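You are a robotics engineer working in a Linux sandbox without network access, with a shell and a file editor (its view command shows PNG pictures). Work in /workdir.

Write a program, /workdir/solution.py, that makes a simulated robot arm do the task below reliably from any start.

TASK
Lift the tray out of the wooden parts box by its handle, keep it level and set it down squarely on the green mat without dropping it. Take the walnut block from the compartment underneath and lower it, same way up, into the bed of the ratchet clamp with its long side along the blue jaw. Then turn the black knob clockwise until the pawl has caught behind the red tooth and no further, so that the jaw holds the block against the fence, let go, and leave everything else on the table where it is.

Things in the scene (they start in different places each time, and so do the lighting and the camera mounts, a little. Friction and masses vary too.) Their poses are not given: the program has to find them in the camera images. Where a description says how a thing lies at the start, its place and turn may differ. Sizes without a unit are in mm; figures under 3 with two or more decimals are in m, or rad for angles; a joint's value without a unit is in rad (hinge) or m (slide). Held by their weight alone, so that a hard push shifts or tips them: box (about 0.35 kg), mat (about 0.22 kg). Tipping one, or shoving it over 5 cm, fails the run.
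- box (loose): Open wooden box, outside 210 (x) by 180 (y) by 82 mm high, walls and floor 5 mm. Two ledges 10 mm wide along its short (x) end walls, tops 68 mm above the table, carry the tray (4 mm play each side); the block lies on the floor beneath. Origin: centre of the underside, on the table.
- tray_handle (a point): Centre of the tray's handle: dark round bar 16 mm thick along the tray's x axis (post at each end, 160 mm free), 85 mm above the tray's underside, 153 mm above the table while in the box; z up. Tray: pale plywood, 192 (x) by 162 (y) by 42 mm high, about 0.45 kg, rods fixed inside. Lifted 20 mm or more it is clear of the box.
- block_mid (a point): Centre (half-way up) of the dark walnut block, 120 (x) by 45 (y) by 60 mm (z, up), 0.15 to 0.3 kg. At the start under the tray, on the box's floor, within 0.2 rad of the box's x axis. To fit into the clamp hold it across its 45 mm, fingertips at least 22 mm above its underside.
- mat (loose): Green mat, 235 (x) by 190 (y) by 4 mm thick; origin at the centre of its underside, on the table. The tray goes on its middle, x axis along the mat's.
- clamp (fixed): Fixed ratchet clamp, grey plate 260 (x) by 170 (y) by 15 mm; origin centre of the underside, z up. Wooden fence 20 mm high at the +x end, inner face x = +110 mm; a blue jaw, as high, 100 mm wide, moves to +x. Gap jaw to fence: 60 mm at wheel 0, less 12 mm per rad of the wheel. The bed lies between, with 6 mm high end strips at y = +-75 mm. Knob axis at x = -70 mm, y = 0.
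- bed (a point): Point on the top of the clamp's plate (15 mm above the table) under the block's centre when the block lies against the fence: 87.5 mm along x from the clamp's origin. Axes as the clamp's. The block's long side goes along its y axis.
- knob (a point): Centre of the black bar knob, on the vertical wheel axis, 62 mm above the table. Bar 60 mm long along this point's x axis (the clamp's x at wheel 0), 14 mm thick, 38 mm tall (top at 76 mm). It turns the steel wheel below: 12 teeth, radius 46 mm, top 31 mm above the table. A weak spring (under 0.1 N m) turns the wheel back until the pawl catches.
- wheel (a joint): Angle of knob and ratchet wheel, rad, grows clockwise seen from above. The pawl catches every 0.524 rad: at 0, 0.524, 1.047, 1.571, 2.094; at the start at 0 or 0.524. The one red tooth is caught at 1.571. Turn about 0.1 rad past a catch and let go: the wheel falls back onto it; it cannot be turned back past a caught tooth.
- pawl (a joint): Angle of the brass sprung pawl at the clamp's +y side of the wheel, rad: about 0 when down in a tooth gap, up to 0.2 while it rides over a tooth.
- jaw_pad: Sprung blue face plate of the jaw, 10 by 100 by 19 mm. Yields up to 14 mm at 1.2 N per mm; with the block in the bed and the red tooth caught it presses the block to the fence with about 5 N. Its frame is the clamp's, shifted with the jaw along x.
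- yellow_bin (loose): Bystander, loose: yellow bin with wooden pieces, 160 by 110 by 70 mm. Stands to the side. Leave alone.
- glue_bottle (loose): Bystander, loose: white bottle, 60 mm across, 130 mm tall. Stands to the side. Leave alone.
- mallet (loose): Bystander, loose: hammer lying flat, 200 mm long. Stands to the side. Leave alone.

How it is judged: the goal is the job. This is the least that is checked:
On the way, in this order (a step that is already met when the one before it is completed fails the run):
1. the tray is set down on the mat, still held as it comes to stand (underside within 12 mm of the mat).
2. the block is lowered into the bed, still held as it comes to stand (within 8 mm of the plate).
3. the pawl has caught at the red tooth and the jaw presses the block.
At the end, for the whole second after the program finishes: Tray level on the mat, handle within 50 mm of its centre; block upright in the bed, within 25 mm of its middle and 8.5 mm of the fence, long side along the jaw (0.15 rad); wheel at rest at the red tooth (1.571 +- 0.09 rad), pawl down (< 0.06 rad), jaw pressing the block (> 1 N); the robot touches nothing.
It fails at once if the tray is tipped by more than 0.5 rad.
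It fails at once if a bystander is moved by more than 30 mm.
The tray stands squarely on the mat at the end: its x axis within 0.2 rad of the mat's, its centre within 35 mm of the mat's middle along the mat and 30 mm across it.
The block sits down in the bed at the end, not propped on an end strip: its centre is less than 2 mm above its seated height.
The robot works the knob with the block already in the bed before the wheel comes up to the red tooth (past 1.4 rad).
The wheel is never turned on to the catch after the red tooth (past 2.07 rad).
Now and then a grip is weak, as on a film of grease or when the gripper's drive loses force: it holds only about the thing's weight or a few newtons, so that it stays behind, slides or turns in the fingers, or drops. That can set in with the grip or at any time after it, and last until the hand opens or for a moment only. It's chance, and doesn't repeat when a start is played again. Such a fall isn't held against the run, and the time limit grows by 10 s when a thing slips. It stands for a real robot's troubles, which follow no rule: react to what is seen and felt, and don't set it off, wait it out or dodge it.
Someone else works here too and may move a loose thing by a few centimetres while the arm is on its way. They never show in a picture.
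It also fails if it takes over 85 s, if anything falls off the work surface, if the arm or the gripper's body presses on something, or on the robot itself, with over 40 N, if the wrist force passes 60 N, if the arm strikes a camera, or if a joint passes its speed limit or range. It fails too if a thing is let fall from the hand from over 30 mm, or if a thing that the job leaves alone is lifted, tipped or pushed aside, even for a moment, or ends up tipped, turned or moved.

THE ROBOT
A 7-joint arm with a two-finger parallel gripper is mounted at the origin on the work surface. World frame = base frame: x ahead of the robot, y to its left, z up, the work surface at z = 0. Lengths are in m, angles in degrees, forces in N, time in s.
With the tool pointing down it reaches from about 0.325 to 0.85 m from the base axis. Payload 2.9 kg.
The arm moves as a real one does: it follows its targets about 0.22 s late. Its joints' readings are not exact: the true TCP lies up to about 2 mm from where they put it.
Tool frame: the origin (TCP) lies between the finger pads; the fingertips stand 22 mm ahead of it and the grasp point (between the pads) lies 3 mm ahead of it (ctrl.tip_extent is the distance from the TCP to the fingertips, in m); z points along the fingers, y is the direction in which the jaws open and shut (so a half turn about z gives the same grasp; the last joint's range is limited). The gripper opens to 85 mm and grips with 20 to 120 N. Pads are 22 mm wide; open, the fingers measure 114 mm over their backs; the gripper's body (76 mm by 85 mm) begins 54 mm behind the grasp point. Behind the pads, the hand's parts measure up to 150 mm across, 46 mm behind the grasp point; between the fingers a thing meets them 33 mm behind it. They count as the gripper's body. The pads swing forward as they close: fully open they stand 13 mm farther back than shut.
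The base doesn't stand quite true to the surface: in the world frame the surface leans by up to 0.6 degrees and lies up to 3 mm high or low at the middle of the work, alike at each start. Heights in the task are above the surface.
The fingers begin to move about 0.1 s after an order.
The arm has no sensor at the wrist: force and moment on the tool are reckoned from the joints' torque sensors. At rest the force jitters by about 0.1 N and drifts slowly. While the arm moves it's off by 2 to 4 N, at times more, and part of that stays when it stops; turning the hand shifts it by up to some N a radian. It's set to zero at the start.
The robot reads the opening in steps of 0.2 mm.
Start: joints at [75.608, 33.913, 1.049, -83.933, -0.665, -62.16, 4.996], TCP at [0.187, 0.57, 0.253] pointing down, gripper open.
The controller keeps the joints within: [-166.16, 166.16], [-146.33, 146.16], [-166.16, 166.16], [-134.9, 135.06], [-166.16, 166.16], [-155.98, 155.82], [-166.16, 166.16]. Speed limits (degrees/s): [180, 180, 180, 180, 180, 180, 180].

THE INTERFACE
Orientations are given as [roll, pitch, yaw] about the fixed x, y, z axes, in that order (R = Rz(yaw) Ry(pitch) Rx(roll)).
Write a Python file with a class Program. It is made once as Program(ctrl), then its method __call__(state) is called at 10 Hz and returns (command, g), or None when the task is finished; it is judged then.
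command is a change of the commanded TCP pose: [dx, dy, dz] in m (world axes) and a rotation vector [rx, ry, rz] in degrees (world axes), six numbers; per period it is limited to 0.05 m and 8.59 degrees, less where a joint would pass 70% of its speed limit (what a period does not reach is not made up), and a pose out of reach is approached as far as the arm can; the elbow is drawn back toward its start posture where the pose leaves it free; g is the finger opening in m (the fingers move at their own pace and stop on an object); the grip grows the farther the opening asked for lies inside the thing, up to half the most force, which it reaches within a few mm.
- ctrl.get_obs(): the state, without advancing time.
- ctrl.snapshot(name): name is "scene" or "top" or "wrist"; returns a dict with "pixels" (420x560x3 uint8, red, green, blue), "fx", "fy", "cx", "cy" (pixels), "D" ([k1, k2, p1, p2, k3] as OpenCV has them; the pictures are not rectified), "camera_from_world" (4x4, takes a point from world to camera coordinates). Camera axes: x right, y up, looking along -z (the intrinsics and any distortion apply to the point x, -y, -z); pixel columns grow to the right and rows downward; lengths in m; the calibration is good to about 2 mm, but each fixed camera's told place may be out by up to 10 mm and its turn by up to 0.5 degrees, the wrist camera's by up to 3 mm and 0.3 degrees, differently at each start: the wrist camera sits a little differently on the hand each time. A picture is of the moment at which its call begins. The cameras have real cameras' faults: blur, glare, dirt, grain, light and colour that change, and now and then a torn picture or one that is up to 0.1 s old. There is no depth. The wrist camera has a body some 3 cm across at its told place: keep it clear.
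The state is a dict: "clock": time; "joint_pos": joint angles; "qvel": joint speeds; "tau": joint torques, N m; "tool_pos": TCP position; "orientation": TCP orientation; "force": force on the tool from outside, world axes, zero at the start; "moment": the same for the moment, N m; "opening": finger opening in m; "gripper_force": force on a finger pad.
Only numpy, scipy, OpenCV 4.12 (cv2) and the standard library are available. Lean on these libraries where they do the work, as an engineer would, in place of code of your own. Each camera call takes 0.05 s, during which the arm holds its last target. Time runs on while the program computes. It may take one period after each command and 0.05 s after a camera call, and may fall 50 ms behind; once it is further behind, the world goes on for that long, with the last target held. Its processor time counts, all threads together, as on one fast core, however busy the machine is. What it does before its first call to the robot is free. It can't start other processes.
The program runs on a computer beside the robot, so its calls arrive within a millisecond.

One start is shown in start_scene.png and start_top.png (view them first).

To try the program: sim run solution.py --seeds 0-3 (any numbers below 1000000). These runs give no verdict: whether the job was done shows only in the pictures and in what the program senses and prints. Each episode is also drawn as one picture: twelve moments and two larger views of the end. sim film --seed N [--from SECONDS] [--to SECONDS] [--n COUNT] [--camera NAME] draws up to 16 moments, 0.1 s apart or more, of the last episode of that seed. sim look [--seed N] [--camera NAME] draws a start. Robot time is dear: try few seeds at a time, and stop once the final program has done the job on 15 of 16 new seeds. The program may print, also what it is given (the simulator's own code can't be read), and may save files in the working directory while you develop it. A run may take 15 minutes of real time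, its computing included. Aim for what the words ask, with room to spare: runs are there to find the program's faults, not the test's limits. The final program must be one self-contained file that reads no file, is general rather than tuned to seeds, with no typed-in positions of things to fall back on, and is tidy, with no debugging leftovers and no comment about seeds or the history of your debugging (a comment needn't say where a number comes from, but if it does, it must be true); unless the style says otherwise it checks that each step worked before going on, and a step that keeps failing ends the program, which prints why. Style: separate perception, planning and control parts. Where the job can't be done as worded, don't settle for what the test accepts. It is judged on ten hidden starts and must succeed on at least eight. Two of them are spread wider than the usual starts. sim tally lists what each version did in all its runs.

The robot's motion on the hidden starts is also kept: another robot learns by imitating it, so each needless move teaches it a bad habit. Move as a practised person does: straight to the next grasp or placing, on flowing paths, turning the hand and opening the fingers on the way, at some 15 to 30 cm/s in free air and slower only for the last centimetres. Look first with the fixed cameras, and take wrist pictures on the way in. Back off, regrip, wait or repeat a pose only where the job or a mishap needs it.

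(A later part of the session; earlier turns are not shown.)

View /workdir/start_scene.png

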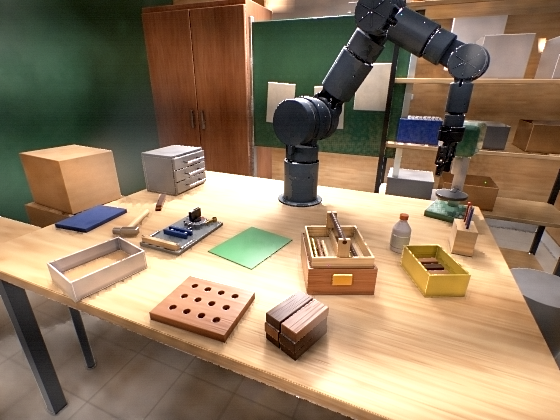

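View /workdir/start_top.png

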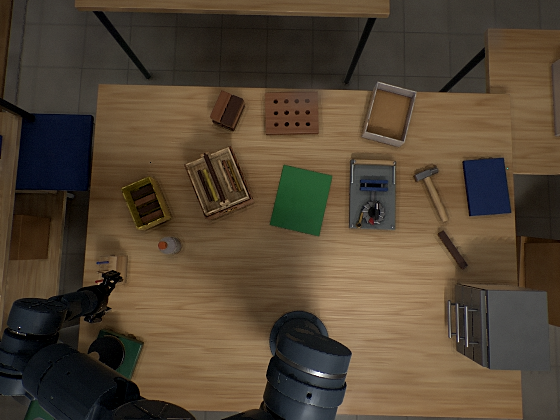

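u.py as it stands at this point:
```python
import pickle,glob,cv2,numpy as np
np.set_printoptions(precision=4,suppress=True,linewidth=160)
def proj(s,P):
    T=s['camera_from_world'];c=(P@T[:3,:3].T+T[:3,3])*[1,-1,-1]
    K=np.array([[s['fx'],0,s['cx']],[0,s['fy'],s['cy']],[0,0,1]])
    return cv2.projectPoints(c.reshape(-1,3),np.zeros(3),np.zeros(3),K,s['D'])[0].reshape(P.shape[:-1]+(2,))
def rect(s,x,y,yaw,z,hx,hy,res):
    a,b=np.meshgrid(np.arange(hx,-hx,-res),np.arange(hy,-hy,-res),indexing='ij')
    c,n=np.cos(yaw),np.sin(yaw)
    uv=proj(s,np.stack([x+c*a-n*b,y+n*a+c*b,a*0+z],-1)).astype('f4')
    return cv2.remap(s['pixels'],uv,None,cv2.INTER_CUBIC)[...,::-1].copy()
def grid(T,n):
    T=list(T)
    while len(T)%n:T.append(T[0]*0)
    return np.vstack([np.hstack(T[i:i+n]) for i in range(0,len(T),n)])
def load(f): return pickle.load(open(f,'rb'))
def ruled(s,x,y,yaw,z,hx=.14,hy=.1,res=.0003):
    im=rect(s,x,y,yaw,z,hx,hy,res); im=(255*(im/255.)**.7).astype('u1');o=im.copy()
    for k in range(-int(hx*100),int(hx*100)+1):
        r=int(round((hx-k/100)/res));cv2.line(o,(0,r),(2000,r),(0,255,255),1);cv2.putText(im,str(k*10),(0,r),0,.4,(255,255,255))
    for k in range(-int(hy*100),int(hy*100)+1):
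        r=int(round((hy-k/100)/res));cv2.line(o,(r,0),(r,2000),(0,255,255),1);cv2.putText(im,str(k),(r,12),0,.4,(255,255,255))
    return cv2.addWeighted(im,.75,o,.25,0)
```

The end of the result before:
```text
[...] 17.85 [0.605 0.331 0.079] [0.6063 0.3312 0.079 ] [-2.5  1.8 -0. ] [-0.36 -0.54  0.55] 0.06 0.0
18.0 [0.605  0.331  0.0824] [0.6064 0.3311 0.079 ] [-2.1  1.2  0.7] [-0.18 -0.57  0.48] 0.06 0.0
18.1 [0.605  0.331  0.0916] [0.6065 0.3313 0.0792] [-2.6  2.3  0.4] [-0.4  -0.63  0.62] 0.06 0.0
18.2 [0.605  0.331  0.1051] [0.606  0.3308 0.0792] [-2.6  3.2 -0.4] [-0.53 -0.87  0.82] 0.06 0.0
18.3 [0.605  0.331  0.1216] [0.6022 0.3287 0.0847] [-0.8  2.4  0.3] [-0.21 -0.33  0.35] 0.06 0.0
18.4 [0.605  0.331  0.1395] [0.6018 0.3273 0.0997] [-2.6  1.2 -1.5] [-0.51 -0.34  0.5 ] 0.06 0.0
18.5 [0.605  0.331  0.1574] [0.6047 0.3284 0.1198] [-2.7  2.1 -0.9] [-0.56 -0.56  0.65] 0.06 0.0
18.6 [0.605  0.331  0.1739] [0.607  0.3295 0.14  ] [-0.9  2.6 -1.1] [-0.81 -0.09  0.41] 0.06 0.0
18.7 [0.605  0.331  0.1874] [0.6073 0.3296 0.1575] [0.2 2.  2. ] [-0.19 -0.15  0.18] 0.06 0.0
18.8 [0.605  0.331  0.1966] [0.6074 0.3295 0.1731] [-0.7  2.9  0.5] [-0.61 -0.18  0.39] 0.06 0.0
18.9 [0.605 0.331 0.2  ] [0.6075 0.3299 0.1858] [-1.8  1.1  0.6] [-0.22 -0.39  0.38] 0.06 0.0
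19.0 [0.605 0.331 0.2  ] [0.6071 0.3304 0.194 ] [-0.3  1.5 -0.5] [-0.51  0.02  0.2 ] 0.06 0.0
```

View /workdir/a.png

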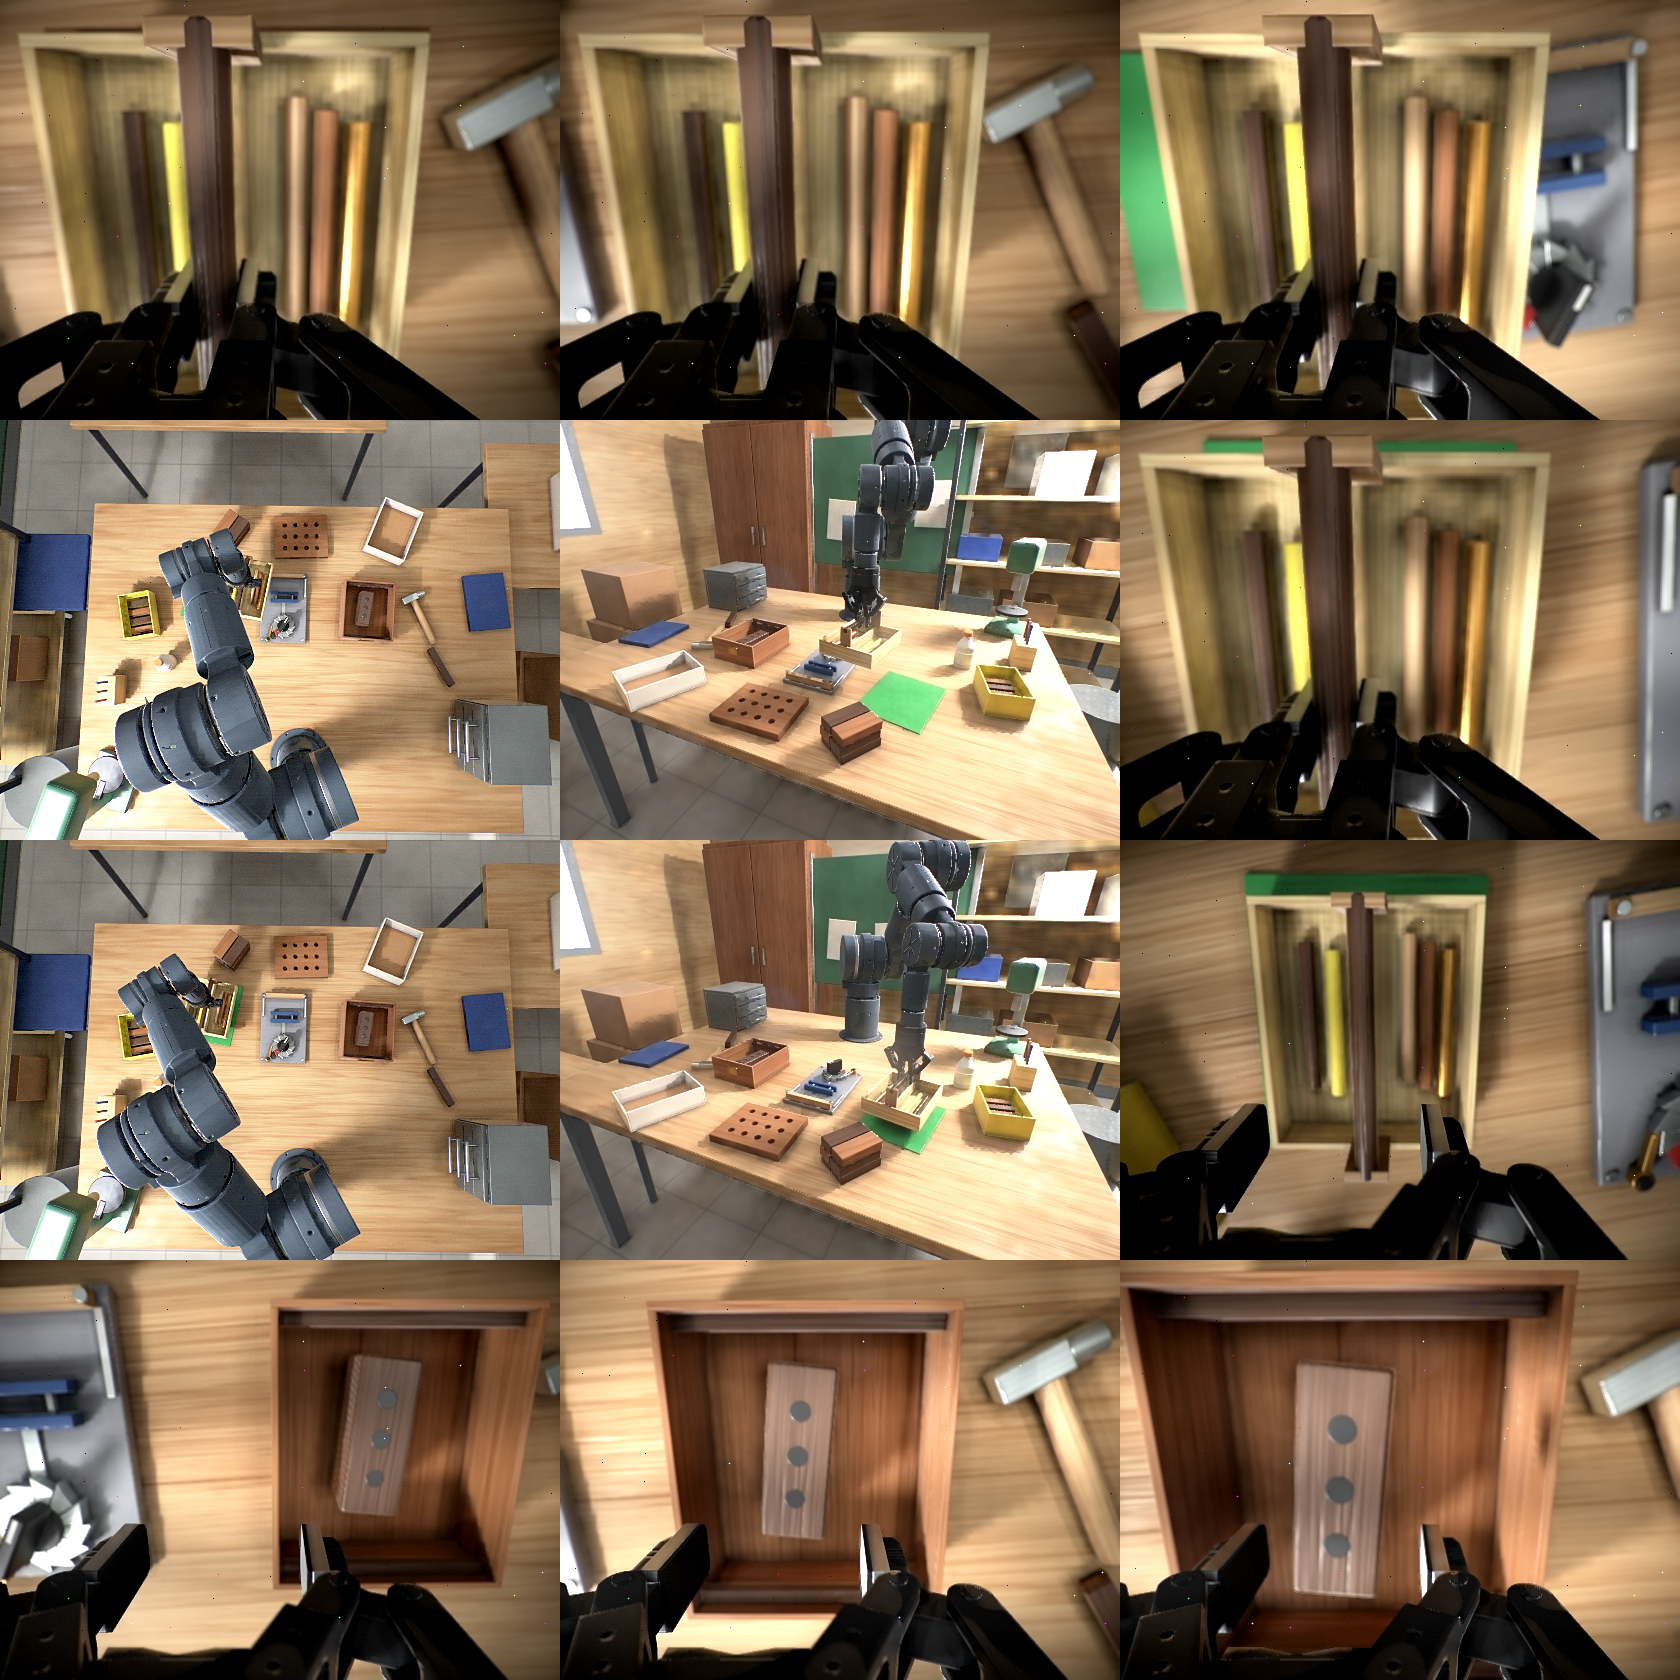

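```bash
cd /workdir; cat > p1.py <<'E'
"""Tray onto the mat, block into the ratchet clamp, knob on to the red tooth.

Perception fits edge models of the things to the camera pictures, planning turns
their poses into hand poses and routes, control moves the arm along them, and
Job strings the steps together and checks each one.

Units are m, rad, N and s. A thing's pose is [x, y, z, roll, pitch, yaw]. The
hand's pose has the same form, with no roll or pitch when it points straight down.
"""
from collections import deque, namedtuple
from functools import lru_cache
from itertools import product

import cv2
import numpy as np
from scipy.optimize import least_squares
from scipy.spatial.transform import Rotation

cv2.setNumThreads(1)

MM = 0.001
TRAY_SEAT = 0.068           # tray's underside above the table while in the box
HANDLE = np.array([0.0, 0.0, 0.085])
BOX_FLOOR = 0.005
BOX_HEIGHT = 0.082
MAT_TOP = 0.004
BLOCK_HALF = np.array([0.060, 0.0225, 0.030])
PLATE_TOP = 0.015
FENCE_X = 0.110
FENCE_HEIGHT = 0.020
KNOB = np.array([-0.070, 0.0, 0.062])
TOOTH = np.pi / 6
RED_CATCH = 3               # catches are counted from wheel angle 0


def wrap(angle, period=2 * np.pi):
    return (angle + period / 2) % period - period / 2


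def level_pose(x, y, z, yaw):
    return np.array([x, y, z, 0.0, 0.0, yaw])


def rotation(pose):
    return Rotation.from_euler("xyz", pose[..., 3:])


def to_world(pose, points):
    return rotation(pose).apply(points) + pose[:3]


def to_local(pose, points):
    return rotation(pose).apply(points - pose[:3], inverse=True)


def compose(a, b):
    return np.r_[to_world(a, b[:3]), (rotation(a) * rotation(b)).as_euler("xyz")]


def inverse(pose):
    return np.r_[to_local(pose, np.zeros(3)), rotation(pose).inv().as_euler("xyz")]


def flat_distance(a, b):
    return float(np.linalg.norm(a[:2] - b[:2]))


def limited(vector, length):
    return vector * min(1.0, length / max(np.linalg.norm(vector), 1e-9))


def jaw_gap(catch):
    return 0.060 - 0.012 * TOOTH * catch


def finger_reach(opening):
    """How far the fingertips stand ahead of the TCP."""
    return 0.022 - 0.013 * (opening / 0.085) ** 2


# ---------------------------------------------------------------------------
# Perception
# ---------------------------------------------------------------------------

# A tint weighs the step in log (red, green, blue) from outside an edge to inside
# it, so that a clear edge gives 1 or more. ANY stands for a step of any colour.
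ANY = (0, 0, 0)
LIGHT = (2, 2.5, 1)
DARK = (-1.5, -3, 0)
GREEN = (-4, 4, 0)
GREYER = (-5, 0, 5)
BLUE = (-4, 0, 4)
WOODEN = (5, 0, -5)
RED = (4, -4, 0)

Fit = namedtuple("Fit", "pose support coverage")


def rectangle(x0, x1, y0, y1):
    return np.array([[x0, y0], [x1, y0], [x1, y1], [x0, y1]], float)


def disc(x, y, radius, corners=12):
    angles = np.arange(corners) * 2 * np.pi / corners
    return np.c_[x + radius * np.cos(angles), y + radius * np.sin(angles)]


def cuboid_corners(low, high):
    return np.array(list(product(*zip(low, high))))


class Model:
    """Points on a thing's edges, and the cuboids that can hide them. Built in mm."""

    def __init__(self, spacing):
        self.spacing = spacing
        # Per point: place, tangent, way to the inside, the two faces' normals, tint.
        self.edges = np.empty((0, 6, 3))
        self.solids = np.empty((0, 2, 3))

    def line(self, a, b, inward, tint, faces=((0, 0, 1), (0, 0, -1))):
        a, b = np.array(a, float), np.array(b, float)
        length = np.linalg.norm(b - a)
        count = max(1, round(length / self.spacing))
        rows = [[(a + (b - a) * (i + 0.5) / count) * MM, (b - a) / length, inward, *faces, tint]
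                for i in range(count)]
        self.edges = np.concatenate([self.edges, rows])

    def mark(self, polygon, z, tint):
        """The border of a level patch, given anticlockwise (a hole: clockwise)."""
        for a, b in zip(polygon, np.roll(polygon, -1, 0)):
            inward = np.array([a[1] - b[1], b[0] - a[0], 0]) / np.linalg.norm(b - a)
            self.line([*a, z], [*b, z], inward, tint)

    def prism(self, polygon, low, high, tint, axes=(0, 1, 2)):
        """A convex prism, whose edges count where they form its silhouette."""
        order = list(axes)
        ends = np.roll(polygon, -1, 0)
        sides = np.cross(np.c_[ends - polygon, np.zeros(len(polygon))], [0, 0, 1])
        sides /= np.linalg.norm(sides, axis=1, keepdims=True)
        for a, b, side, previous in zip(polygon, ends, sides, np.roll(sides, 1, 0)):
            for edge in (([*a, low], [*b, low], side, [0, 0, -1]),
                         ([*a, high], [*b, high], side, [0, 0, 1]),
                         ([*a, low], [*a, high], side, previous)):
                start, end, first, second = np.array(edge)[:, order]
                self.line(start, end, -first - second, tint, (first, second))

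    def solid(self, low, high):
        self.solids = np.concatenate([self.solids, np.array([[low, high]]) * MM])

    def seen_from(self, eye):
        rays = eye - self.edges[:, 0]
        facing = np.einsum("nfk,nk->nf", self.edges[:, 3:5], rays) > 0
        shown = facing[:, 0] != facing[:, 1]
        edges, rays = self.edges[shown], rays[shown]
        cores = self.solids + [[0.4 * MM], [-0.4 * MM]]
        crossings = (cores[:, :, None] - edges[:, 0]) / (rays + 1e-12)
        enter, leave = crossings.min(1).max(-1), crossings.max(1).min(-1)
        return edges[~((enter < leave) & (leave > 0)).any(0)]


def mat_model():
    model = Model(spacing=4)
    model.mark(rectangle(-117.5, 117.5, -95, 95), 3, GREEN)
    return model


def tray_model():
    model = Model(spacing=11)
    model.mark(rectangle(-96, 96, -81, 81), 42, ANY)
    model.mark(rectangle(-91, 91, -76, 76)[::-1], 42, LIGHT)
    model.prism(disc(0, 85, 8.1), -82, 82, DARK, axes=(2, 0, 1))
    model.solid((-96, -81, 0), (96, 81, 42))
    model.solid((-93, -6, 81), (93, 6, 89))
    model.solid((85, -15, 42), (93, 15, 92))
    model.solid((-93, -15, 42), (-85, 15, 92))
    return model


def box_model():
    model = Model(spacing=12)
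    model.mark(rectangle(-105, 105, -90, 90), 82, ANY)
    model.mark(rectangle(-100, 100, -85, 85)[::-1], 82, LIGHT)
    model.prism(rectangle(-105, 105, -90, 90), 0, 82, (2, -5, 0))
    model.solid((-105, -90, 0), (105, 90, 82))
    return model


def block_model():
    model = Model(spacing=6)
    outline = rectangle(-60, 60, -22.5, 22.5)
    model.mark(outline, 30, ANY)
    model.prism(outline, -30, 30, ANY)
    for x in (-30, 0, 30):
        model.mark(disc(x, 0, 7), 30, GREYER)
    model.solid((-60, -22.5, -30), (60, 22.5, 30))
    return model


def add_moving_parts(model, catch):
    face = (FENCE_X - jaw_gap(catch)) / MM
    for front in (face, face - 28):
        model.prism(rectangle(front - 10, front, -50, 50), 16, 35, BLUE)
        model.solid((front - 10, -50, 16), (front, 50, 35))
    turn = Rotation.from_euler("z", -catch * TOOTH).as_matrix()[:2, :2].T
    axis = KNOB[:2] / MM
    stripe = rectangle(5, 27, -2.5, 2.5)
    red_tooth = np.array([[-21, 0], [-18, 11], [-31, 18], [-44, 0]], float)
    model.mark(stripe @ turn + axis, 76, LIGHT)
    model.mark(red_tooth @ turn + axis, 31, RED)
    return model


def clamp_model(catch):
    model = Model(spacing=9)
    model.prism(rectangle(-130, 130, -85, 85), 0, 15, GREYER)
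    model.solid((-130, -85, 0), (130, 85, 15))
    for z, up in ((15, -1), (35, 1)):
        model.line((110, -70, z), (110, 70, z), (1, 0, -up), WOODEN, ((-1, 0, 0), (0, 0, up)))
    model.solid((110, -75, 15), (126, 75, 35))
    model.mark(disc(-70, 0, 21), 32, DARK)
    return add_moving_parts(model, catch)


MAT, TRAY, BOX, BLOCK = mat_model(), tray_model(), box_model(), block_model()
CLAMPS = [clamp_model(catch) for catch in range(5)]
WHEELS = [add_moving_parts(Model(spacing=5), catch) for catch in range(5)]


@lru_cache(maxsize=None)
def undistortion(fx, fy, cx, cy, distortion, size):
    matrix = np.array([[fx, 0, cx], [0, fy, cy], [0, 0, 1]])
    return cv2.initUndistortRectifyMap(matrix, np.array(distortion), None, matrix, size,
                                       cv2.CV_32FC1)


class View:
    """One undistorted picture in log colour. Hidden pixels are NaN."""

    LOG = np.log(np.arange(256, dtype=np.float32) + 12)

    def __init__(self, shot, shift=np.zeros(3), blur=0.6):
        self.focal = np.array([shot["fx"], shot["fy"]], np.float32)
        self.centre = np.array([shot["cx"], shot["cy"]], np.float32)
        told = np.asarray(shot["camera_from_world"])
        self.axes = (told[:3, :3].T * [1, -1, -1]).astype(np.float32)
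        self.eye = np.linalg.inv(told)[:3, 3] + shift
        image = cv2.GaussianBlur(self.LOG[shot["pixels"]], (0, 0), blur)
        maps = undistortion(*self.focal, *self.centre, tuple(shot["D"]), image.shape[1::-1])
        self.image = cv2.remap(image, *maps, cv2.INTER_LINEAR, borderValue=(np.nan,) * 3)

    def project(self, points):
        local = (points - self.eye).astype(np.float32) @ self.axes
        return local[..., :2] / np.maximum(local[..., 2:], 0.01) * self.focal + self.centre

    def sample(self, pixels):
        return cv2.remap(self.image, pixels.astype(np.float32), None, cv2.INTER_LINEAR,
                         borderValue=(np.nan,) * 3)

    def hide(self, solids, pose, margin):
        for low, high in solids:
            corners = self.project(to_world(pose, cuboid_corners(low - margin, high + margin)))
            cv2.fillConvexPoly(self.image, cv2.convexHull(corners.astype(np.int32)), (np.nan,) * 3)

    def outline(self, model, pose):
        """The visible edge points, their inward normals in the picture, their tints."""
        edges = model.seen_from(to_local(pose, self.eye))
        points = edges[:, 0]
        pixels = self.project(to_world(pose, points))
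        along = self.project(to_world(pose, points + edges[:, 1] * MM)) - pixels
        inward = self.project(to_world(pose, points + edges[:, 2] * MM)) - pixels
        normals = along[:, ::-1] * [1, -1] / (np.linalg.norm(along, axis=1, keepdims=True) + 1e-9)
        normals *= np.sign((normals * inward).sum(1, keepdims=True))
        return points, normals.astype(np.float32), edges[:, 5].astype(np.float32)

    def contrast(self, pixels, offsets, tints):
        step = self.sample(pixels + offsets) - self.sample(pixels - offsets)
        return np.where(tints.any(1), np.einsum("mnk,nk->mn", step, tints),
                        3 * np.sqrt(np.einsum("mnk,mnk->mn", step, step)) - 0.15)

    def search(self, model, pose, reach, turn, step=0.004):
        """The best score and pose on a grid of level shifts and turns about a pose."""
        ticks = np.arange(-round(reach / step), round(reach / step) + 1) * step
        shifts = np.stack(np.meshgrid(ticks, ticks, [0.0]), -1).reshape(-1, 3)
        turn_step = 1.2 * step / np.abs(model.edges[:, 0, :2]).max()
        turns = round(turn / turn_step)
        width = max(1.0, 0.65 * step * self.focal[0] / np.linalg.norm(pose[:3] - self.eye))
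        best = (-np.inf, pose)
        for angle in np.arange(-turns, turns + 1) * turn_step:
            turned = pose + level_pose(0, 0, 0, angle)
            points, normals, tints = self.outline(model, turned)
            pixels = self.project(to_world(turned, points) + shifts[:, None])
            votes = np.clip(self.contrast(pixels, normals * width, tints), -0.3, 1) - 0.25
            scores = np.nansum(votes, 1) / len(points)
            scores -= 0.1 * np.linalg.norm(shifts, axis=1) + 0.01 * abs(angle)
            top = scores.argmax()
            if scores[top] > best[0]:
                best = (scores[top], turned + level_pose(*shifts[top], 0))
        return best

    def nearest_edges(self, pixels, normals, tints, span):
        """Per point: the offset to the edge along the normal, its strength, whether in view."""
        offsets = np.arange(-span - 0.5, span + 0.6, 0.5, dtype=np.float32)
        profile = self.contrast(pixels + offsets[:, None, None] * normals, 1.2 * normals, tints)
        visible = np.isfinite(profile).all(0)
        profile = np.nan_to_num(profile)
        before, middle, after = profile[:-2], profile[1:-1], profile[2:]
        peaks = np.where((middle >= before) & (middle > after), middle, 0)
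        top = (peaks * np.exp(-0.5 * (offsets[1:-1, None] / span) ** 2)).argmax(0)
        at = top, np.arange(len(pixels))
        bend = np.minimum(before[at] - 2 * middle[at] + after[at], -1e-6)
        offset = offsets[1:-1][top] + np.clip(0.25 * (before[at] - after[at]) / bend, -0.25, 0.25)
        return offset, np.clip(peaks[at] / 0.4 - 0.25, 0, 1) * visible, visible

    def refine(self, model, pose, spread, spans=(5, 3, 2)):
        """Robust edge fit. spread is the pose's prior deviation; 0 holds a part fixed."""
        free = np.diag(spread)[np.flatnonzero(spread)]
        moved = np.zeros(len(free))
        for span in spans:
            points, normals, tints = self.outline(model, pose)
            pixels = self.project(to_world(pose, points))
            offset, strength, visible = self.nearest_edges(pixels, normals, tints, span)
            slopes = [((self.project(to_world(pose + 0.1 * d, points)) - pixels) * normals).sum(1)
                      for d in free]
            matrix = np.r_[10 * np.array(slopes).T * strength[:, None], np.eye(len(free))]
            wanted = np.r_[offset * strength, -moved]
            change = least_squares(lambda x: matrix @ x - wanted, np.zeros(len(free)),
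                                   lambda x: matrix.copy(), loss="soft_l1", f_scale=0.5,
                                   max_nfev=8).x
            moved += change
            pose = pose + change @ free
        agreement = strength * np.exp(-0.5 * (offset / (0.75 * spans[-1])) ** 2)
        return Fit(pose, agreement.sum() / max(visible.sum(), 1), visible.mean())

    def candidates(self, patches, colour, z, period, count):
        """Likely poses anywhere within the arm's reach, from matching a flat sketch.

        patches are (polygon in mm, value) pairs, painted in order; the values
        follow the picture's colour channels weighed by colour.
        """
        cell, half = 0.005, 31
        xs, ys = np.arange(0.1, 1.0, cell), np.arange(-0.75, 0.75, cell)
        ground = np.stack(np.meshgrid(xs, ys, [z]), -1)[:, :, 0]
        plan = self.sample(self.project(ground)) @ np.float32(colour)
        plan = np.nan_to_num(plan - np.nanmedian(plan))
        best, yaws = np.full(plan.shape, -np.inf), np.zeros(plan.shape)
        for yaw in np.arange(-period / 2, period / 2, np.pi / 30):
            turn = Rotation.from_euler("z", yaw).as_matrix()[:2, :2].T
            sketch = np.full((2 * half + 1,) * 2, np.nan, np.float32)
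            for polygon, value in patches:
                corners = np.rint(16 * (polygon @ turn * MM / cell + half)).astype(np.int32)
                cv2.fillConvexPoly(sketch, corners, value, shift=4)
            match = cv2.filter2D(plan, -1, np.nan_to_num(sketch - np.nanmean(sketch)))
            yaws[match > best] = yaw
            best = np.maximum(best, match)
        poses = []
        for _ in range(count):
            column, row = cv2.minMaxLoc(best)[3]
            poses.append(level_pose(xs[column], ys[row], z, yaws[row, column]))
            cv2.circle(best, (column, row), 8, -1e9, -1)
        return poses


E
cat > t1.py <<'E'
from p1 import *
import u,time
def draw(v,items,scale=1):
    im=np.nan_to_num(np.exp(v.image)-12,nan=90).clip(0,255)[...,::-1]
    im=(255*(im/255)**.75).astype('u1');im=cv2.resize(im,None,fx=scale,fy=scale)
    for m,p in items:
        pts,n,t=v.outline(m,p)
        for q in v.project(to_world(p,pts)): cv2.circle(im,tuple(np.rint((q+.5)*scale-.5).astype(int)),1,(255,0,255),-1)
    return im
SK={'mat':(MAT,[(rectangle(-130,130,-108,108),-3),(rectangle(-115,115,-93,93),1)],(-1,1.5,-.5),0.003,np.pi,2),
'clamp':(CLAMPS[0],[(rectangle(-142,130,-98,98),-2),(rectangle(-128,108,-83,83),1),(rectangle(15,52,-48,48),3)],(-1,0,1),0.02,2*np.pi,4),
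'tray':(TRAY,[(rectangle(-103,103,-88,88),-1),(rectangle(-94,94,-79,79),2.5),(rectangle(-88,88,-73,73),-1),(rectangle(-80,80,-65,65),0)],(0,1,0),0.11,np.pi,5)}
if __name__=='__main__':
  O=[];res={}
  for f in sorted(u.glob.glob('d/s*.pkl')):
    d=u.load(f);v=View(d['top']);it=[];t=time.process_time();s=f
    for k,(m,pa,c,z,per,n) in SK.items():
        C=v.candidates(pa,c,z,per,n)
        for p in C:p[2]=TRAY_SEAT if k=='tray' else 0
        R=[v.search(m,p,.012,.08) for p in C]
        sc,p=max(R,key=lambda r:r[0]);F=v.refine(m,p,[.01,.01,0,0,0,.1],(2,1.5,1))
        s+=f' {k} {np.round([r[0] for r in R],2)} {F.support:.2f}';it.append((m,F.pose))
    print(s,round(time.process_time()-t,2));O.append(draw(v,it,2)[200:520,260:880])
  cv2.imwrite('a.png',u.grid(O,3))
E
OMP_NUM_THREADS=1 python3 t1.py
```

View /workdir/a.png

```text
d/s00.pkl mat [0.71 0.22] 0.98 clamp [-0.03 -0.02 -0.14  0.71] 0.85 tray [0.53 0.03 0.06 0.25 0.05] 0.78 0.43
d/s01.pkl mat [0.74 0.24] 0.81 clamp [-0.03 -0.04 -0.04  0.73] 0.86 tray [ 0.48 -0.02 -0.06  0.01 -0.01] 0.67 0.41
d/s02.pkl mat [0.75 0.26] 0.94 clamp [ 0.04 -0.07  0.6   0.02] 0.60 tray [ 0.58  0.27  0.12  0.2  -0.06] 0.72 0.42
d/s03.pkl mat [0.75 0.26] 0.96 clamp [-0.02  0.01 -0.11 -0.13] 0.26 tray [-0.04 -0.06  0.25  0.49  0.05] 0.69 0.41
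d/s04.pkl mat [0.75 0.23] 0.85 clamp [-0.06 -0.06  0.62 -0.05] 0.56 tray [ 0.57 -0.01  0.07  0.04  0.18] 0.64 0.41
d/s05.pkl mat [0.74 0.25] 0.87 clamp [-0.04 -0.13 -0.06 -0.09] 0.20 tray [ 0.13 -0.1  -0.1   0.03 -0.12] 0.41 0.41
d/s06.pkl mat [0.75 0.26] 0.91 clamp [-0.    0.03 -0.11  0.72] 0.86 tray [ 0.61  0.38  0.01  0.09 -0.04] 0.62 0.42
d/s07.pkl mat [0.75 0.24] 0.93 clamp [-0.03 -0.    0.72 -0.11] 0.84 tray [ 0.56 -0.02 -0.12 -0.01  0.26] 0.67 0.42
d/s08.pkl mat [0.75 0.24] 0.96 clamp [-0.02  0.01 -0.1  -0.12] 0.26 tray [ 0.18  0.07  0.05 -0.13  0.08] 0.39 0.42
d/s09.pkl mat [0.75 0.25] 0.89 clamp [ 0.08  0.03  0.54 -0.07] 0.58 tray [0.6  0.08 0.32 0.04 0.12] 0.74 0.41
d/s10.pkl mat [0.75 0.24] 0.90 clamp [-0.04 -0.02  0.52 -0.09] 0.51 tray [0.56 0.33 0.06 0.03 0.09] 0.70 0.42
d/s11.pkl mat [0.71 0.2 ] 0.95 clamp [-0.04 -0.03 -0.15 -0.11] 0.23 tray [-0.08 -0.16 -0.02  0.05 -0.18] 0.35 0.44
d/s12.pkl mat [0.75 0.23] 0.95 clamp [-0.04 -0.01 -0.06 -0.07] 0.26 tray [ 0.65 -0.03  0.07  0.03  0.11] 0.70 0.43
d/s13.pkl mat [0.75 0.25] 0.97 clamp [ 0.01  0.04  0.58 -0.08] 0.63 tray [ 0.49 -0.08 -0.09  0.13 -0.03] 0.68 0.44
d/s14.pkl mat [0.75 0.25] 0.96 clamp [-0.05 -0.03  0.61 -0.07] 0.61 tray [ 0.53 -0.06  0.04  0.03  0.05] 0.67 0.45
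d/s15.pkl mat [0.75 0.24] 0.97 clamp [-0.04 -0.11 -0.07 -0.12] 0.24 tray [0.01 0.11 0.03 0.05 0.07] 0.30 0.44
```

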